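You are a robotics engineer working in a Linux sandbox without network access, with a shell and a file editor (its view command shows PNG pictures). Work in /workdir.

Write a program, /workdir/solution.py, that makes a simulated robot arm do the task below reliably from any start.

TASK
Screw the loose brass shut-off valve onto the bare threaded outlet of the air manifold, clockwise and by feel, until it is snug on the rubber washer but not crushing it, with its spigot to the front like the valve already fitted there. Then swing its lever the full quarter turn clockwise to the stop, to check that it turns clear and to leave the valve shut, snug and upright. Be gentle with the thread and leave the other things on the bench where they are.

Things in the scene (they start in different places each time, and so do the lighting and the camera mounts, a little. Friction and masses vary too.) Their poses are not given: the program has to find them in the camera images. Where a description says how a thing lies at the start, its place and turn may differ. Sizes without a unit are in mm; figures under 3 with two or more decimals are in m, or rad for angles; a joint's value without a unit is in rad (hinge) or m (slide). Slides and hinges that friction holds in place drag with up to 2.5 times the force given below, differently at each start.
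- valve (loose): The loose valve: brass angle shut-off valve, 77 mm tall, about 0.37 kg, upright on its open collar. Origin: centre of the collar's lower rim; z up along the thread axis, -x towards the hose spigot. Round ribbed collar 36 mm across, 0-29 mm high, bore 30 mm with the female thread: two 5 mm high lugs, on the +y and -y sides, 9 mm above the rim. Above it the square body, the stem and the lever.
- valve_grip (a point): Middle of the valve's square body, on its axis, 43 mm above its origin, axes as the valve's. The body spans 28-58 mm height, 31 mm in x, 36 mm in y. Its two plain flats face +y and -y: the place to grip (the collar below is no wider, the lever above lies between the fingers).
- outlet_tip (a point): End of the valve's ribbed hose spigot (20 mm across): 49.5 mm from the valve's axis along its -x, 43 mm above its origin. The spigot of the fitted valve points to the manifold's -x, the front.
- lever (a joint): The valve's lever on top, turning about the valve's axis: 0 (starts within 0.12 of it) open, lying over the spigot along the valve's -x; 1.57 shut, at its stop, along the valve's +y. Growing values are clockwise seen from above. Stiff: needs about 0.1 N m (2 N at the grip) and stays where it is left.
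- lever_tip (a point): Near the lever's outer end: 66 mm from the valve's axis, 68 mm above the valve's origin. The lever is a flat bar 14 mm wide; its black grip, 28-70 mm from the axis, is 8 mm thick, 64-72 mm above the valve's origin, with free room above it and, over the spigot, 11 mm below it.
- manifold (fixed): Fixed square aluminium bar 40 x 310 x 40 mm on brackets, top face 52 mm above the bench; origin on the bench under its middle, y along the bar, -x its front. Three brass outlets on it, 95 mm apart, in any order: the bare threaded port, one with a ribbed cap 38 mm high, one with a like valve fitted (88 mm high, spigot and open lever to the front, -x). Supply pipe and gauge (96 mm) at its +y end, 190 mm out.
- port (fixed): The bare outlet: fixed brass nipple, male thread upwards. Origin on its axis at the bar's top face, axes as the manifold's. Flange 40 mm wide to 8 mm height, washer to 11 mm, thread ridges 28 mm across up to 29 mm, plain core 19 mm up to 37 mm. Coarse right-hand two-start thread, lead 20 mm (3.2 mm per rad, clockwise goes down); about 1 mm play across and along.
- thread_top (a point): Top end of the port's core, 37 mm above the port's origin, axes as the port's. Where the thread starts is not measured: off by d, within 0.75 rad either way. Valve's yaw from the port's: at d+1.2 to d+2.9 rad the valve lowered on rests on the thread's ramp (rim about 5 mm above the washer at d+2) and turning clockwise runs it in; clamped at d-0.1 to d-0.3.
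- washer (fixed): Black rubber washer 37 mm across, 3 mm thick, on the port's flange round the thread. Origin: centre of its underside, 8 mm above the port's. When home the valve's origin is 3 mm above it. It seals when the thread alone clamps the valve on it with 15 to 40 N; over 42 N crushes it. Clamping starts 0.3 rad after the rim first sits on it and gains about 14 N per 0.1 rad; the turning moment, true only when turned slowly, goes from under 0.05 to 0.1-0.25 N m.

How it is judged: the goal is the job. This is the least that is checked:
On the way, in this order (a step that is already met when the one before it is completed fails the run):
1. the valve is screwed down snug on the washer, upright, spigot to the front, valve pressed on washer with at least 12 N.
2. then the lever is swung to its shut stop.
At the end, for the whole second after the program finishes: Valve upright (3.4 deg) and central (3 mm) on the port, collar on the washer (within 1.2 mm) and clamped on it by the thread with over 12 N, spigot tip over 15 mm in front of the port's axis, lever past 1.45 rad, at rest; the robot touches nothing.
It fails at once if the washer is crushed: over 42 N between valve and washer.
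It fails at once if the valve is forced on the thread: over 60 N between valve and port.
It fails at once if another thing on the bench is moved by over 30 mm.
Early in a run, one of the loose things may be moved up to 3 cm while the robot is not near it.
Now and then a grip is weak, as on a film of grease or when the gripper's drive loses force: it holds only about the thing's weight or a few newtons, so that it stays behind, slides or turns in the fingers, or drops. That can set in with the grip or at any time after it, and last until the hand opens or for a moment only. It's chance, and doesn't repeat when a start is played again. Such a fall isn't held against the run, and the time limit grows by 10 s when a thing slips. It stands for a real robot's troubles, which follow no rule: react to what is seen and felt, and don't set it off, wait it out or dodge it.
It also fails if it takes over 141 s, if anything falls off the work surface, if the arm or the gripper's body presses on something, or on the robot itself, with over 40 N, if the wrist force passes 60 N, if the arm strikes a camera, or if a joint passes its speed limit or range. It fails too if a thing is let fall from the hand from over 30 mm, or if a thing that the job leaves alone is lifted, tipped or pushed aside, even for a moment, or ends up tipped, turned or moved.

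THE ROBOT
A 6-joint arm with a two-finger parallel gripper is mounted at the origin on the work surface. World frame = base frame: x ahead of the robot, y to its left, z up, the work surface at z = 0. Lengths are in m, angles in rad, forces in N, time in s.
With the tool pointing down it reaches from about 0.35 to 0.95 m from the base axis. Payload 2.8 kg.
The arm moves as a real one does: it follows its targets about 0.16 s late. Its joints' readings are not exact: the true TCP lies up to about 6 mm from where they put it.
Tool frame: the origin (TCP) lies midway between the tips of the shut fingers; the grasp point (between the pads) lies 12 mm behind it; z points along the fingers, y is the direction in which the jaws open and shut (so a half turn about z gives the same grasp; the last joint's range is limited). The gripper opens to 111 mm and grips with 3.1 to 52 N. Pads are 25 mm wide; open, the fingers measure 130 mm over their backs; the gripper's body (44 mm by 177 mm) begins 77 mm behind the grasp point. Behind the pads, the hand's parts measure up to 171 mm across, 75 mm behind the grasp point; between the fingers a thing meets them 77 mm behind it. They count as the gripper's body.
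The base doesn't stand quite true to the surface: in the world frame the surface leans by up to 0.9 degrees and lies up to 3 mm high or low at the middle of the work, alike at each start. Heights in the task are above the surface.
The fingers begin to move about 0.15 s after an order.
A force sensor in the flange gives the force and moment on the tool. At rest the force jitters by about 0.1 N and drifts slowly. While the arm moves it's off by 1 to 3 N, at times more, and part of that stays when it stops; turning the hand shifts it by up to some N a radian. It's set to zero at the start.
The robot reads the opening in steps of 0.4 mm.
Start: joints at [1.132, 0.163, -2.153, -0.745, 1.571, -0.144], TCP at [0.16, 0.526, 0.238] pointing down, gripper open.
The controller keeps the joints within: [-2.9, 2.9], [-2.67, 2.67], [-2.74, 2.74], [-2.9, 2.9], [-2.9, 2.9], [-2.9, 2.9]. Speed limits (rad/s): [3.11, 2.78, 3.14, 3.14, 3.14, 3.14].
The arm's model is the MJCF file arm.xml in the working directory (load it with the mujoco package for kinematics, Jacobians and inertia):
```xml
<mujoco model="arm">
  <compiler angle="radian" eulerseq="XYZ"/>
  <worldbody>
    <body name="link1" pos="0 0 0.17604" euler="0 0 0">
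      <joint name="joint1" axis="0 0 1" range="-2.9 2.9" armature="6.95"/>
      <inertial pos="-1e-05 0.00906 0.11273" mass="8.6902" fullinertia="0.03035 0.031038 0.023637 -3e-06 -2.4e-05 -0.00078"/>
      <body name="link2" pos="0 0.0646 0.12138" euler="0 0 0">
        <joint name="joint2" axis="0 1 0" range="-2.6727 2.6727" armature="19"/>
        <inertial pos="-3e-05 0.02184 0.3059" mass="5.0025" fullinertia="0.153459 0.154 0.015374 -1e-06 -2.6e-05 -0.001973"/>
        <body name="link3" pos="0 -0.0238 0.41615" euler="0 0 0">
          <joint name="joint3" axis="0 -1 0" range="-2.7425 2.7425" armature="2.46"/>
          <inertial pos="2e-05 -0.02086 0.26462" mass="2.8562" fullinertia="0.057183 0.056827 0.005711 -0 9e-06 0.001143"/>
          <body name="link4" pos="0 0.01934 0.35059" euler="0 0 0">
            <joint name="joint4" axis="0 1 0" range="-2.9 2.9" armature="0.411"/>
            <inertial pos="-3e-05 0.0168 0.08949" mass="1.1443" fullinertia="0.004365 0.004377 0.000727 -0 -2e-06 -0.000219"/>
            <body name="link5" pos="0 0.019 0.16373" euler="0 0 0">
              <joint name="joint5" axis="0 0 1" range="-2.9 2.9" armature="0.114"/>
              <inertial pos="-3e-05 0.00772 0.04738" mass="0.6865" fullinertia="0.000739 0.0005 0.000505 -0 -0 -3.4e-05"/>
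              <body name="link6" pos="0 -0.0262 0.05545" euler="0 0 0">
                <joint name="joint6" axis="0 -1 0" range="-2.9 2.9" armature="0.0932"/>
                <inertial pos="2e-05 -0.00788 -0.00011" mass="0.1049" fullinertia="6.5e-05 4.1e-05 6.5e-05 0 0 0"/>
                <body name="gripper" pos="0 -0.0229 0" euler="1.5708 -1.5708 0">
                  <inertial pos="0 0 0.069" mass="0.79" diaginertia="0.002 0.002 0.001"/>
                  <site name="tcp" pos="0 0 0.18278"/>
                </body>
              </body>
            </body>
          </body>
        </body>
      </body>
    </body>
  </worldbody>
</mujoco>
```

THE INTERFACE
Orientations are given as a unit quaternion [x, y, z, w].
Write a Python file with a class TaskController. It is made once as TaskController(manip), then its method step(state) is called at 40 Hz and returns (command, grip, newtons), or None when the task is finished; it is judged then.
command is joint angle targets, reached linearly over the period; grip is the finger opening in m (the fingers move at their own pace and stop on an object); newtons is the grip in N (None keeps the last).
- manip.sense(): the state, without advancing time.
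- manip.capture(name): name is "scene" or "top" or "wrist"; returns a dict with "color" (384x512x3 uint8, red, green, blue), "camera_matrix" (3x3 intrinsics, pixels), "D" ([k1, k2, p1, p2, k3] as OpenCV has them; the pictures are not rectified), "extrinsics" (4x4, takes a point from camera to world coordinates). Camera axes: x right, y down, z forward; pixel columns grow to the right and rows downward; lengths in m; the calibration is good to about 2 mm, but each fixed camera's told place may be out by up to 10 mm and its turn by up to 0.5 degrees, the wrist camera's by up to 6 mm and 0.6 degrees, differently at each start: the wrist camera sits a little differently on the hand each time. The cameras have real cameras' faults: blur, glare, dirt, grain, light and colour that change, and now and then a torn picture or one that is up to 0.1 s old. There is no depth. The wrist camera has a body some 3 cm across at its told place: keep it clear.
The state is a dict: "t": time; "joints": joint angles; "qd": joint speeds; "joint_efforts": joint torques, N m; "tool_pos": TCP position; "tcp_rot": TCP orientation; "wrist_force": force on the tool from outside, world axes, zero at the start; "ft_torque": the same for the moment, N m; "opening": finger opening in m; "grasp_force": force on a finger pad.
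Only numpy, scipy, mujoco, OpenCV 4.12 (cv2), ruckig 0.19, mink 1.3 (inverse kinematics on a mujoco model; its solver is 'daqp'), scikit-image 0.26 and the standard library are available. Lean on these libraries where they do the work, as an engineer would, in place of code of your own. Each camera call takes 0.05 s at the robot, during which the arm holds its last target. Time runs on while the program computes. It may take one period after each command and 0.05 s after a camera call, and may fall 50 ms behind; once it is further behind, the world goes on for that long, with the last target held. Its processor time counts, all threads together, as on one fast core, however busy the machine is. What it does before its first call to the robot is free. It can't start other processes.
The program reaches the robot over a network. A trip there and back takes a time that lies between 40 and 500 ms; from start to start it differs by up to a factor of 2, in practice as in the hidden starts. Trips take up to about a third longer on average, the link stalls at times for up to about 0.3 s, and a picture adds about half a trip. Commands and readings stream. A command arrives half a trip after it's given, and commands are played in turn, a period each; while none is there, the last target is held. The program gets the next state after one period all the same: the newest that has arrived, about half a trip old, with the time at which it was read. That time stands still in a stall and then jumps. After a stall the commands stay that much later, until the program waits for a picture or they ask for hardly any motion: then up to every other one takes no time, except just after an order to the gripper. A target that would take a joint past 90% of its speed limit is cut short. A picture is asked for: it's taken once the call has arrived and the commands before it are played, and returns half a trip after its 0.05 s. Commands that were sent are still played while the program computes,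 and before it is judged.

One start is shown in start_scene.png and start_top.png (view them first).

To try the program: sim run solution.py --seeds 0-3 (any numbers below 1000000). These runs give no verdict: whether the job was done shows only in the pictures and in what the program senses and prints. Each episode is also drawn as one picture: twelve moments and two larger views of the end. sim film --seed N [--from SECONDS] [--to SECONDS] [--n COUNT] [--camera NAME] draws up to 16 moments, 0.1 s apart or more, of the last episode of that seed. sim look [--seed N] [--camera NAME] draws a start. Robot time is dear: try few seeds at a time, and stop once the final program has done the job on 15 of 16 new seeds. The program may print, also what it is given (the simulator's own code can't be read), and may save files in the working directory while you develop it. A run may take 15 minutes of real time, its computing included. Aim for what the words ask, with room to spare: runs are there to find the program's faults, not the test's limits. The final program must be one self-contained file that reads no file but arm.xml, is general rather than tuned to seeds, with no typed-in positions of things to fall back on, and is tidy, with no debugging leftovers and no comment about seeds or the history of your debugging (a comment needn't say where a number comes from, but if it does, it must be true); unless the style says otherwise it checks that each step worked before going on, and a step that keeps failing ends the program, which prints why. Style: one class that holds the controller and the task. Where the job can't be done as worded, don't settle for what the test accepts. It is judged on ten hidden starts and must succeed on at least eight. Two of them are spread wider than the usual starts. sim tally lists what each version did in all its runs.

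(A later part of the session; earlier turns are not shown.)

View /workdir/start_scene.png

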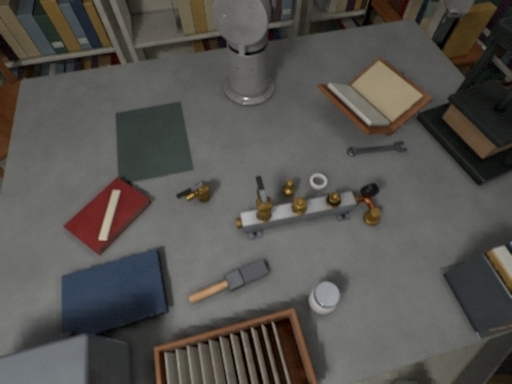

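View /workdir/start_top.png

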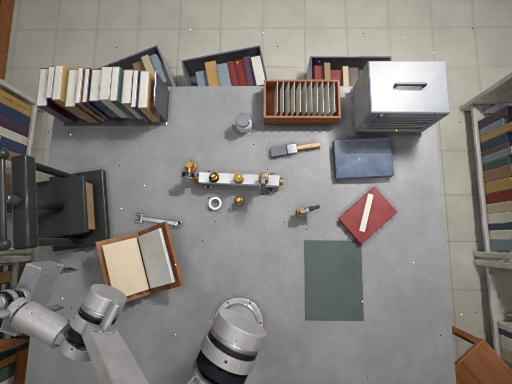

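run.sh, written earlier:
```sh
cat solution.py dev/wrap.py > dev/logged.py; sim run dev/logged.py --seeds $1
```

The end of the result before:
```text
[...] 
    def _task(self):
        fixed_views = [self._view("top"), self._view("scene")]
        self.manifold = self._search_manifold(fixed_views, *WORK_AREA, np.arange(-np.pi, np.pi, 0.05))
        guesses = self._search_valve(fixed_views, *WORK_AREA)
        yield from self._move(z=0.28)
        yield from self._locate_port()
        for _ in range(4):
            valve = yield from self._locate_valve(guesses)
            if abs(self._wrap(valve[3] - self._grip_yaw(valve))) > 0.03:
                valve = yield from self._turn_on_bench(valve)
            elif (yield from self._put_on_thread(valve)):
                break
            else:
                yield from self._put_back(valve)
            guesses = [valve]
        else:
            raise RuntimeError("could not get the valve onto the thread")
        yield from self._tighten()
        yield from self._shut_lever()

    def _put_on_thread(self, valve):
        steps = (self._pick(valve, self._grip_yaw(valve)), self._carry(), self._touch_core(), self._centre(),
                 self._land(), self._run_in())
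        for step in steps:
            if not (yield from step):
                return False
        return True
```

```bash
cd /workdir && time sim run solution.py --seeds 100-103
```

```text
seed 100: ran (88.85 s, 0.67 s of it while the program computed)
  peaks (forces smoothed over 0.04 s; joint_speed as a share of its limit): {'wrist_N': 12.38, 'joint_speed': 0.6}
  printed:
    Snug at 72.1 s: 0.34 N m, 0.46 rad past the seat and 0.11 rad past the bite
    Shut at 87.2 s: lever at 1.57 rad, spigot 0.63 rad from the front
seed 101: ran (101.68 s, 1.0 s of it while the program computed)
  peaks (forces smoothed over 0.04 s; joint_speed as a share of its limit): {'wrist_N': 11.36, 'joint_speed': 0.62}
  printed:
    Retrying at 82.7 s: the valve is not surely snug
    Snug at 86.1 s: 0.34 N m, 0.38 rad past the seat and 0.16 rad past the bite
    Shut at 100.2 s: lever at 1.56 rad, spigot -0.31 rad from the front
seed 102: ran (84.37 s, 1.15 s of it while the program computed)
  peaks (forces smoothed over 0.04 s; joint_speed as a share of its limit): {'wrist_N': 13.74, 'joint_speed': 0.57}
  printed:
    Retrying at 40.8 s: the valve has slipped in the fingers
    Retrying at 58.8 s: the valve has slipped in the fingers
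    Retrying at 77.0 s: the valve has slipped in the fingers
    Stopped at 82.8 s: could not get the valve onto the thread
seed 103: ran (126.42 s, 0.97 s of it while the program computed)
  peaks (forces smoothed over 0.04 s; joint_speed as a share of its limit): {'wrist_N': 46.78, 'joint_speed': 0.74}
  printed:
    Retrying at 28.9 s: the valve has slipped in the fingers
    Retrying at 50.4 s: the valve has slipped in the fingers
    Retrying at 110.8 s: the valve is not surely snug
    Retrying at 114.2 s: the valve is not surely snug
    Retrying at 117.8 s: the valve is not surely snug
    Retrying at 121.2 s: the valve is not surely snug
    Retrying at 124.8 s: the valve is not surely snug
    Stopped at 124.8 s: cannot feel the valve come snug
seed 100 drawn, picture: /workdir/pics/film_44_100.png
seed 101 drawn, picture: /workdir/pics/film_44_101.png
seed 102 drawn, picture: /workdir/pics/film_44_102.png
seed 103 drawn, picture: /workdir/pics/film_44_103.png
4 run

real	1m45.636s
user	0m0.015s
sys	0m0.011s
```

View /workdir/pics/film_44_102.png

View /workdir/pics/film_44_103.png

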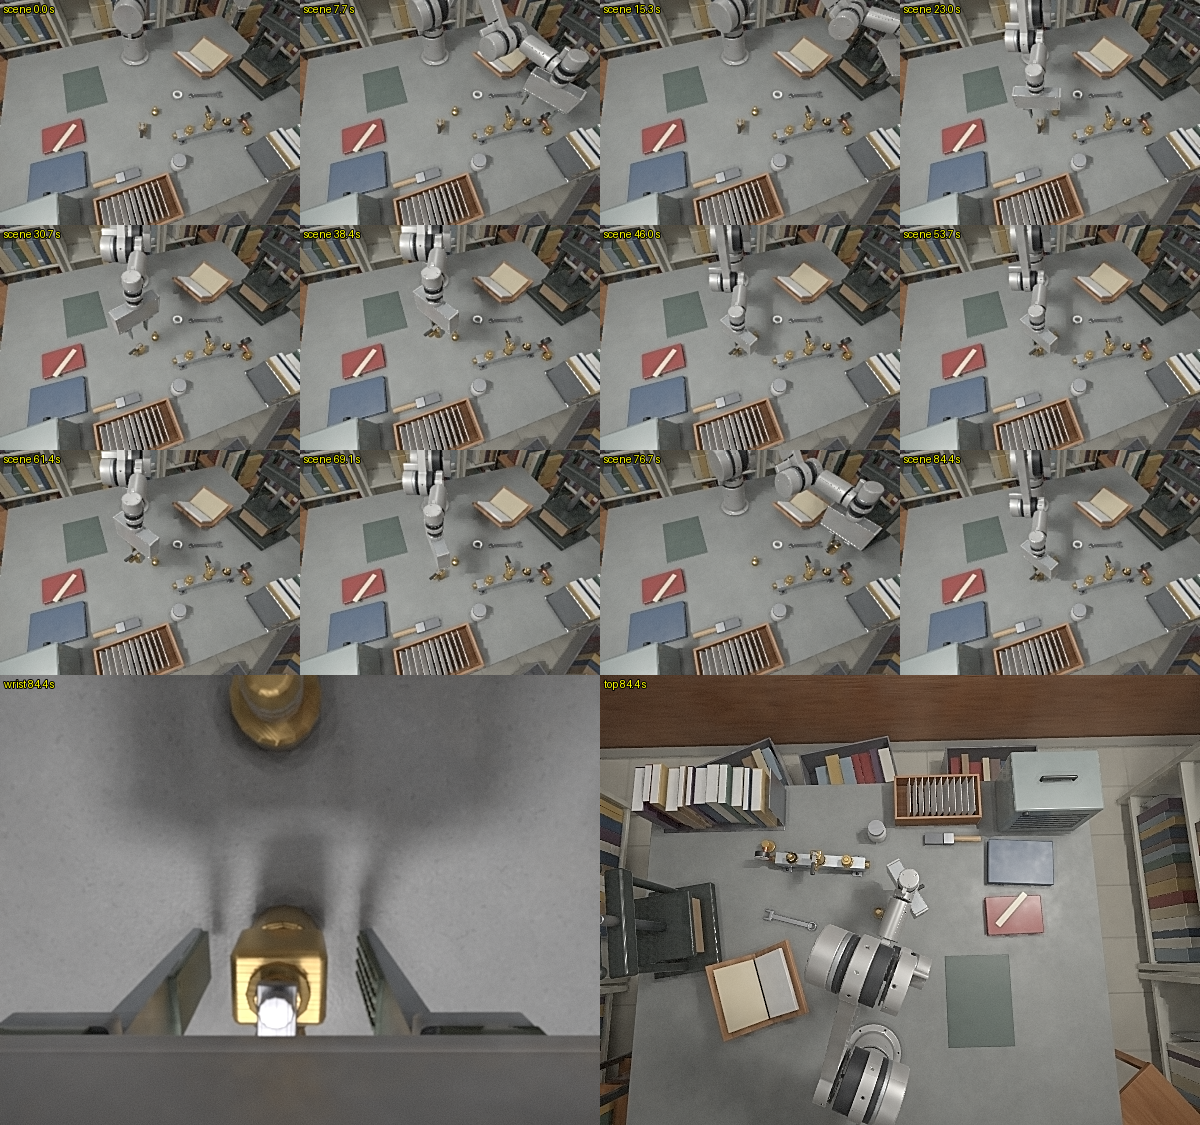

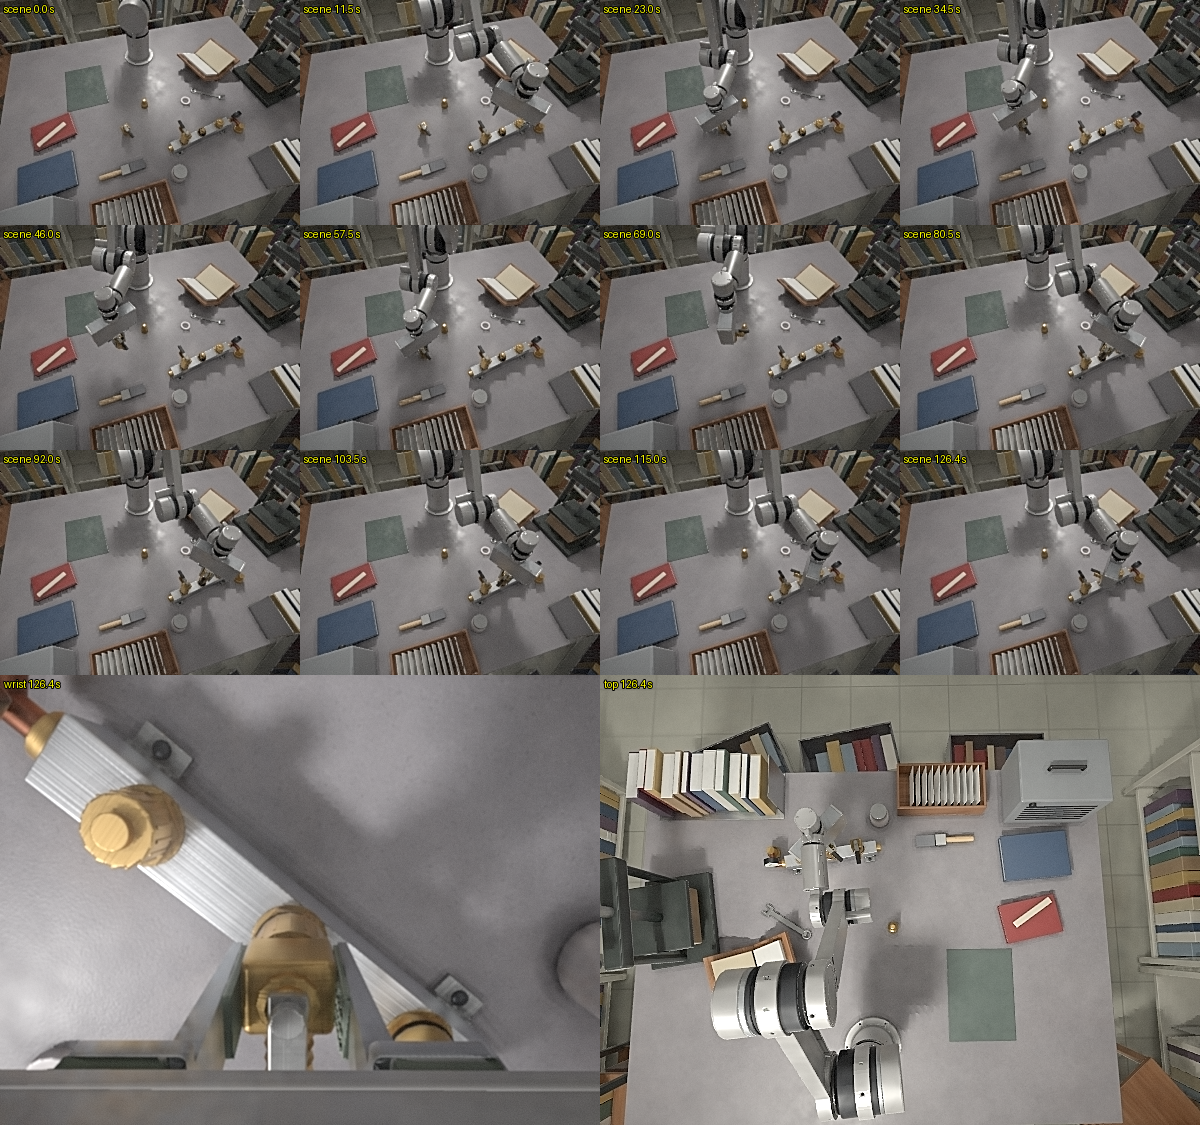

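```bash
cd /workdir && cat >> dev/wrap.py <<'E'
    def _fit_held_valve(s,v):
        r=_Base._fit_held_valve(s,v); s.note('held',r[0]*1e3,r[1],r[2]); return r
    def _probe(s,*a):
        r=yield from _Base._probe(s,*a); s.note('probe',r*1e3); return r
    def _locate_port(s):
        yield from _Base._locate_port(s); s.note('port',s.port*1e3,s.mount*1e3)
    def _inspect(s,g):
        r=yield from _Base._inspect(s,g); s.note('valve',None if r is None else r*1e3); return r
    def _touch_core(s):
        r=yield from _Base._touch_core(s); s.note('depth',((s.rim_zero or 0)-s.port[2])*1e3); return r
    def _land(s):
        r=yield from _Base._land(s); s.note('landed',(s.landing[2]-s.rim_zero-WASHER_TOP)*1e3,'seat',s.seat_yaw-s.manifold[3]); return r
    def _finish_turn(s):
        yield from _Base._finish_turn(s); s.note('turn',s.seat_yaw-s._pose()[3],s._clamp_moment(),s._wrench(6)[2],s._side_force(6))
    def _inspect_fitted(s,*a):
        r=yield from _Base._inspect_fitted(s,*a); s.note('fitted',(r-[*s.port,a[0],0,0,0])*1e3); return r
E
sim film --seed 103 --from 72 --to 125 --camera wrist; sh run.sh 102,103
```

```text
picture: /workdir/pics/part_4_103.png
seed 102: ran (51.44 s, 1.25 s of it while the program computed)
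  peaks (forces smoothed over 0.04 s; joint_speed as a share of its limit): {'wrist_N': 4.03, 'joint_speed': 0.57}
  printed:
      12.0 port [657.292 264.234  46.399] [ 2.821  1.743  1.07  -0.324 -8.883 -3.703]
      14.5 valve None
      20.3 valve [ 517.493 -124.949   -2.498 2759.921    9.301   -4.812   -2.585]
      31.7 valve None
      40.3 valve None
      43.8 valve None
      46.2 valve None
    Stopped at 48.9 s: cannot find the loose valve standing upright
    data/r_1799221187160.pkl
seed 103: ran (95.78 s, 0.94 s of it while the program computed)
  peaks (forces smoothed over 0.04 s; joint_speed as a share of its limit): {'wrist_N': 19.63, 'joint_speed': 0.74}
  printed:
      12.1 port [636.385 134.102  53.814] [-1.688 -1.614  0.378  5.218 -3.946 -0.312]
      15.0 valve None
      20.4 valve [  498.952  -210.67      2.222 -2771.785     9.817     2.987    -5.419]
      28.9 held 30.222 -0.014 0.469
      37.0 depth 24.234
      40.6 probe 6.269
      43.2 probe 6.568
      48.1 probe 7.592
      51.0 probe 5.307
      60.7 landed 3.757 seat 0.876
      75.1 turn 0.379 0.274 4.57 [-12.2    0.59]
    Retrying at 75.1 s: the valve is not surely snug
      78.3 turn 0.4 0.238 2.638 [-3.561 -0.605]
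      79.0 turn 0.405 0.249 2.803 [-3.703 -0.904]
    Snug at 79.0 s: 0.25 N m, 0.41 rad past the seat and 0.18 rad past the bite
      81.5 fitted [-1.114 -0.745  6.025 25.114 30.255 -2.126 -0.765]
      94.2 fitted [  -0.612   -0.4      4.942   24.874 1587.976    1.775    1.185]
    Shut at 94.2 s: lever at 1.59 rad, spigot 0.50 rad from the front
    data/r_1799221245402.pkl
seed 102 drawn, picture: /workdir/pics/film_46_102.png
seed 103 drawn, picture: /workdir/pics/film_46_103.png
2 run
```

```bash
cd /workdir && cat dev/mont.py dev/off.py; python dev/mont.py 1799221187160
```

View /workdir/pics/part_4_103.png

```text
import pickle,sys,glob,cv2,numpy as np
d=pickle.load(open(sorted(glob.glob(f'data/{sys.argv[1]}_*'))[-1],'rb'))
im=[p['color'][...,::-1] for p in d['pics'] if p['name']=='wrist']
while len(im)%4: im.append(im[0]*0)
cv2.imwrite('m.png',np.vstack([np.hstack(im[i:i+4]) for i in range(0,len(im),4)]))
import pickle,glob,sys,time;sys.path.insert(0,'.');sys.path.insert(0,'dev')
from solution import *
np.set_printoptions(precision=2,suppress=True,linewidth=170)
class M:
    def capture(s,n): return s.c
m=M();V=TaskController(m)
def view(p,n=None):
    m.c=p;v=V._view(n or p['name']);v.rgb=cv2.undistort(p['color'],p['camera_matrix'],p['D']);v.tag=p.get('tag');v.cmd=p.get('cmd');return v
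def load(pat,i=-1): return pickle.load(open(sorted(glob.glob(f'data/{pat}*'))[i],'rb'))
def wrist(d): return [view(p) for p in d['pics'] if p['name']=='wrist']
def overlay(view,parts,ctr,half=60,size=480):
    Z=size/2/half;e=V._find_edges(view,parts,3);c=V._project(view,np.array([ctr]))[0].astype(int)-half
    im=cv2.warpAffine(view.rgb[...,::-1],np.array([[Z,0,-c[0]*Z],[0,Z,-c[1]*Z]],float),(size,)*2,flags=cv2.INTER_CUBIC).copy()
    for a,b,w in zip(e.pixels,e.targets,e.weights):
        if w>0: cv2.circle(im,tuple(((b-c)*Z).round().astype(int)),1,(255,0,0),-1)
        cv2.circle(im,tuple(((a-c)*Z).round().astype(int)),1,(0,0,255),-1)
    return im
def sheet(ims,n=4,fn='m.png'):
    ims=list(ims)
    while len(ims)%n: ims.append(ims[0]*0)
    cv2.imwrite(fn,np.vstack([np.hstack(ims[i:i+n]) for i in range(0,len(ims),n)]))
Traceback (most recent call last):
  File "/workdir/dev/mont.py", line 2, in <module>
    d=pickle.load(open(sorted(glob.glob(f'data/{sys.argv[1]}_*'))[-1],'rb'))
                       ~~~~~~~~~~~~~~~~~~~~~~~~~~~~~~~~~~~~~~~~~~^^^^
IndexError: list index out of range
```

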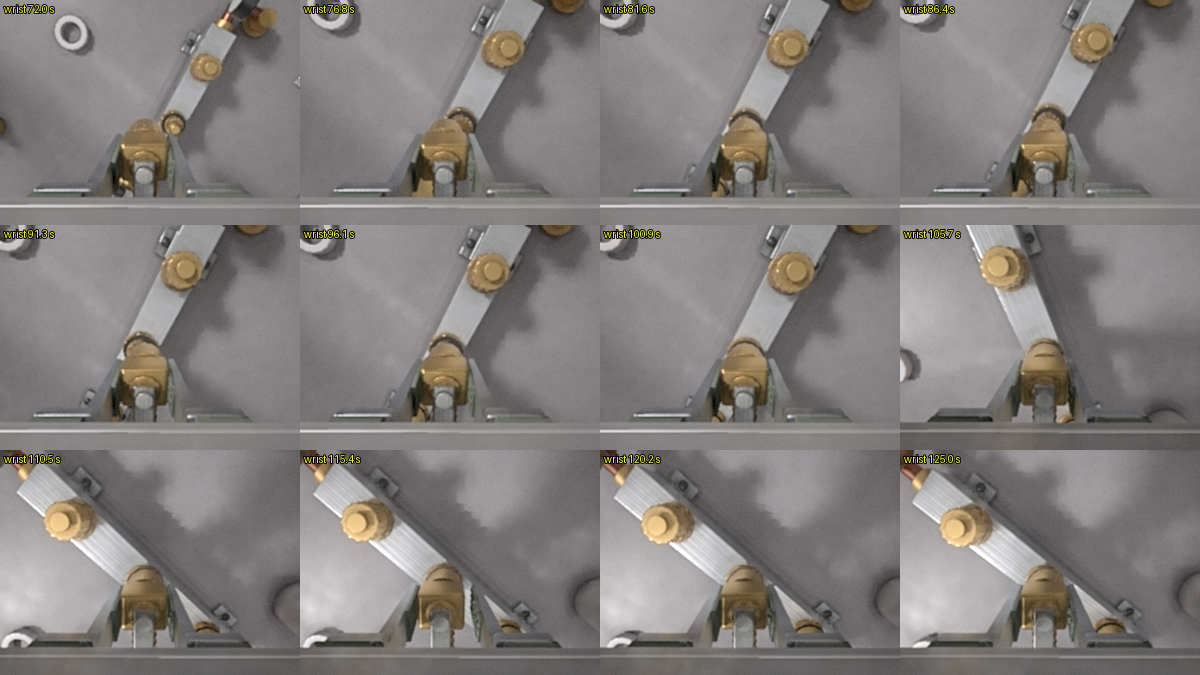

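```bash
cd /workdir && cat > dev/mont.py <<'E'
import pickle,sys,glob,cv2,numpy as np
d=pickle.load(open(sorted(glob.glob(f'data/r_*{sys.argv[1]}*'))[-1],'rb'))
im=[cv2.putText(p['color'][...,::-1].copy(),'%.1f %s'%(p['t'],p['tag'][-25:]),(5,15),0,.5,(0,255,255)) for p in d['pics'] if p['name']=='wrist']
while len(im)%4: im.append(im[0]*0)
cv2.imwrite('m.png',np.vstack([np.hstack(im[i:i+4]) for i in range(0,len(im),4)]))
E
python dev/mont.py 187160; cp m.png m1.png; python dev/mont.py 245402
```

View /workdir/m1.png

View /workdir/m.png

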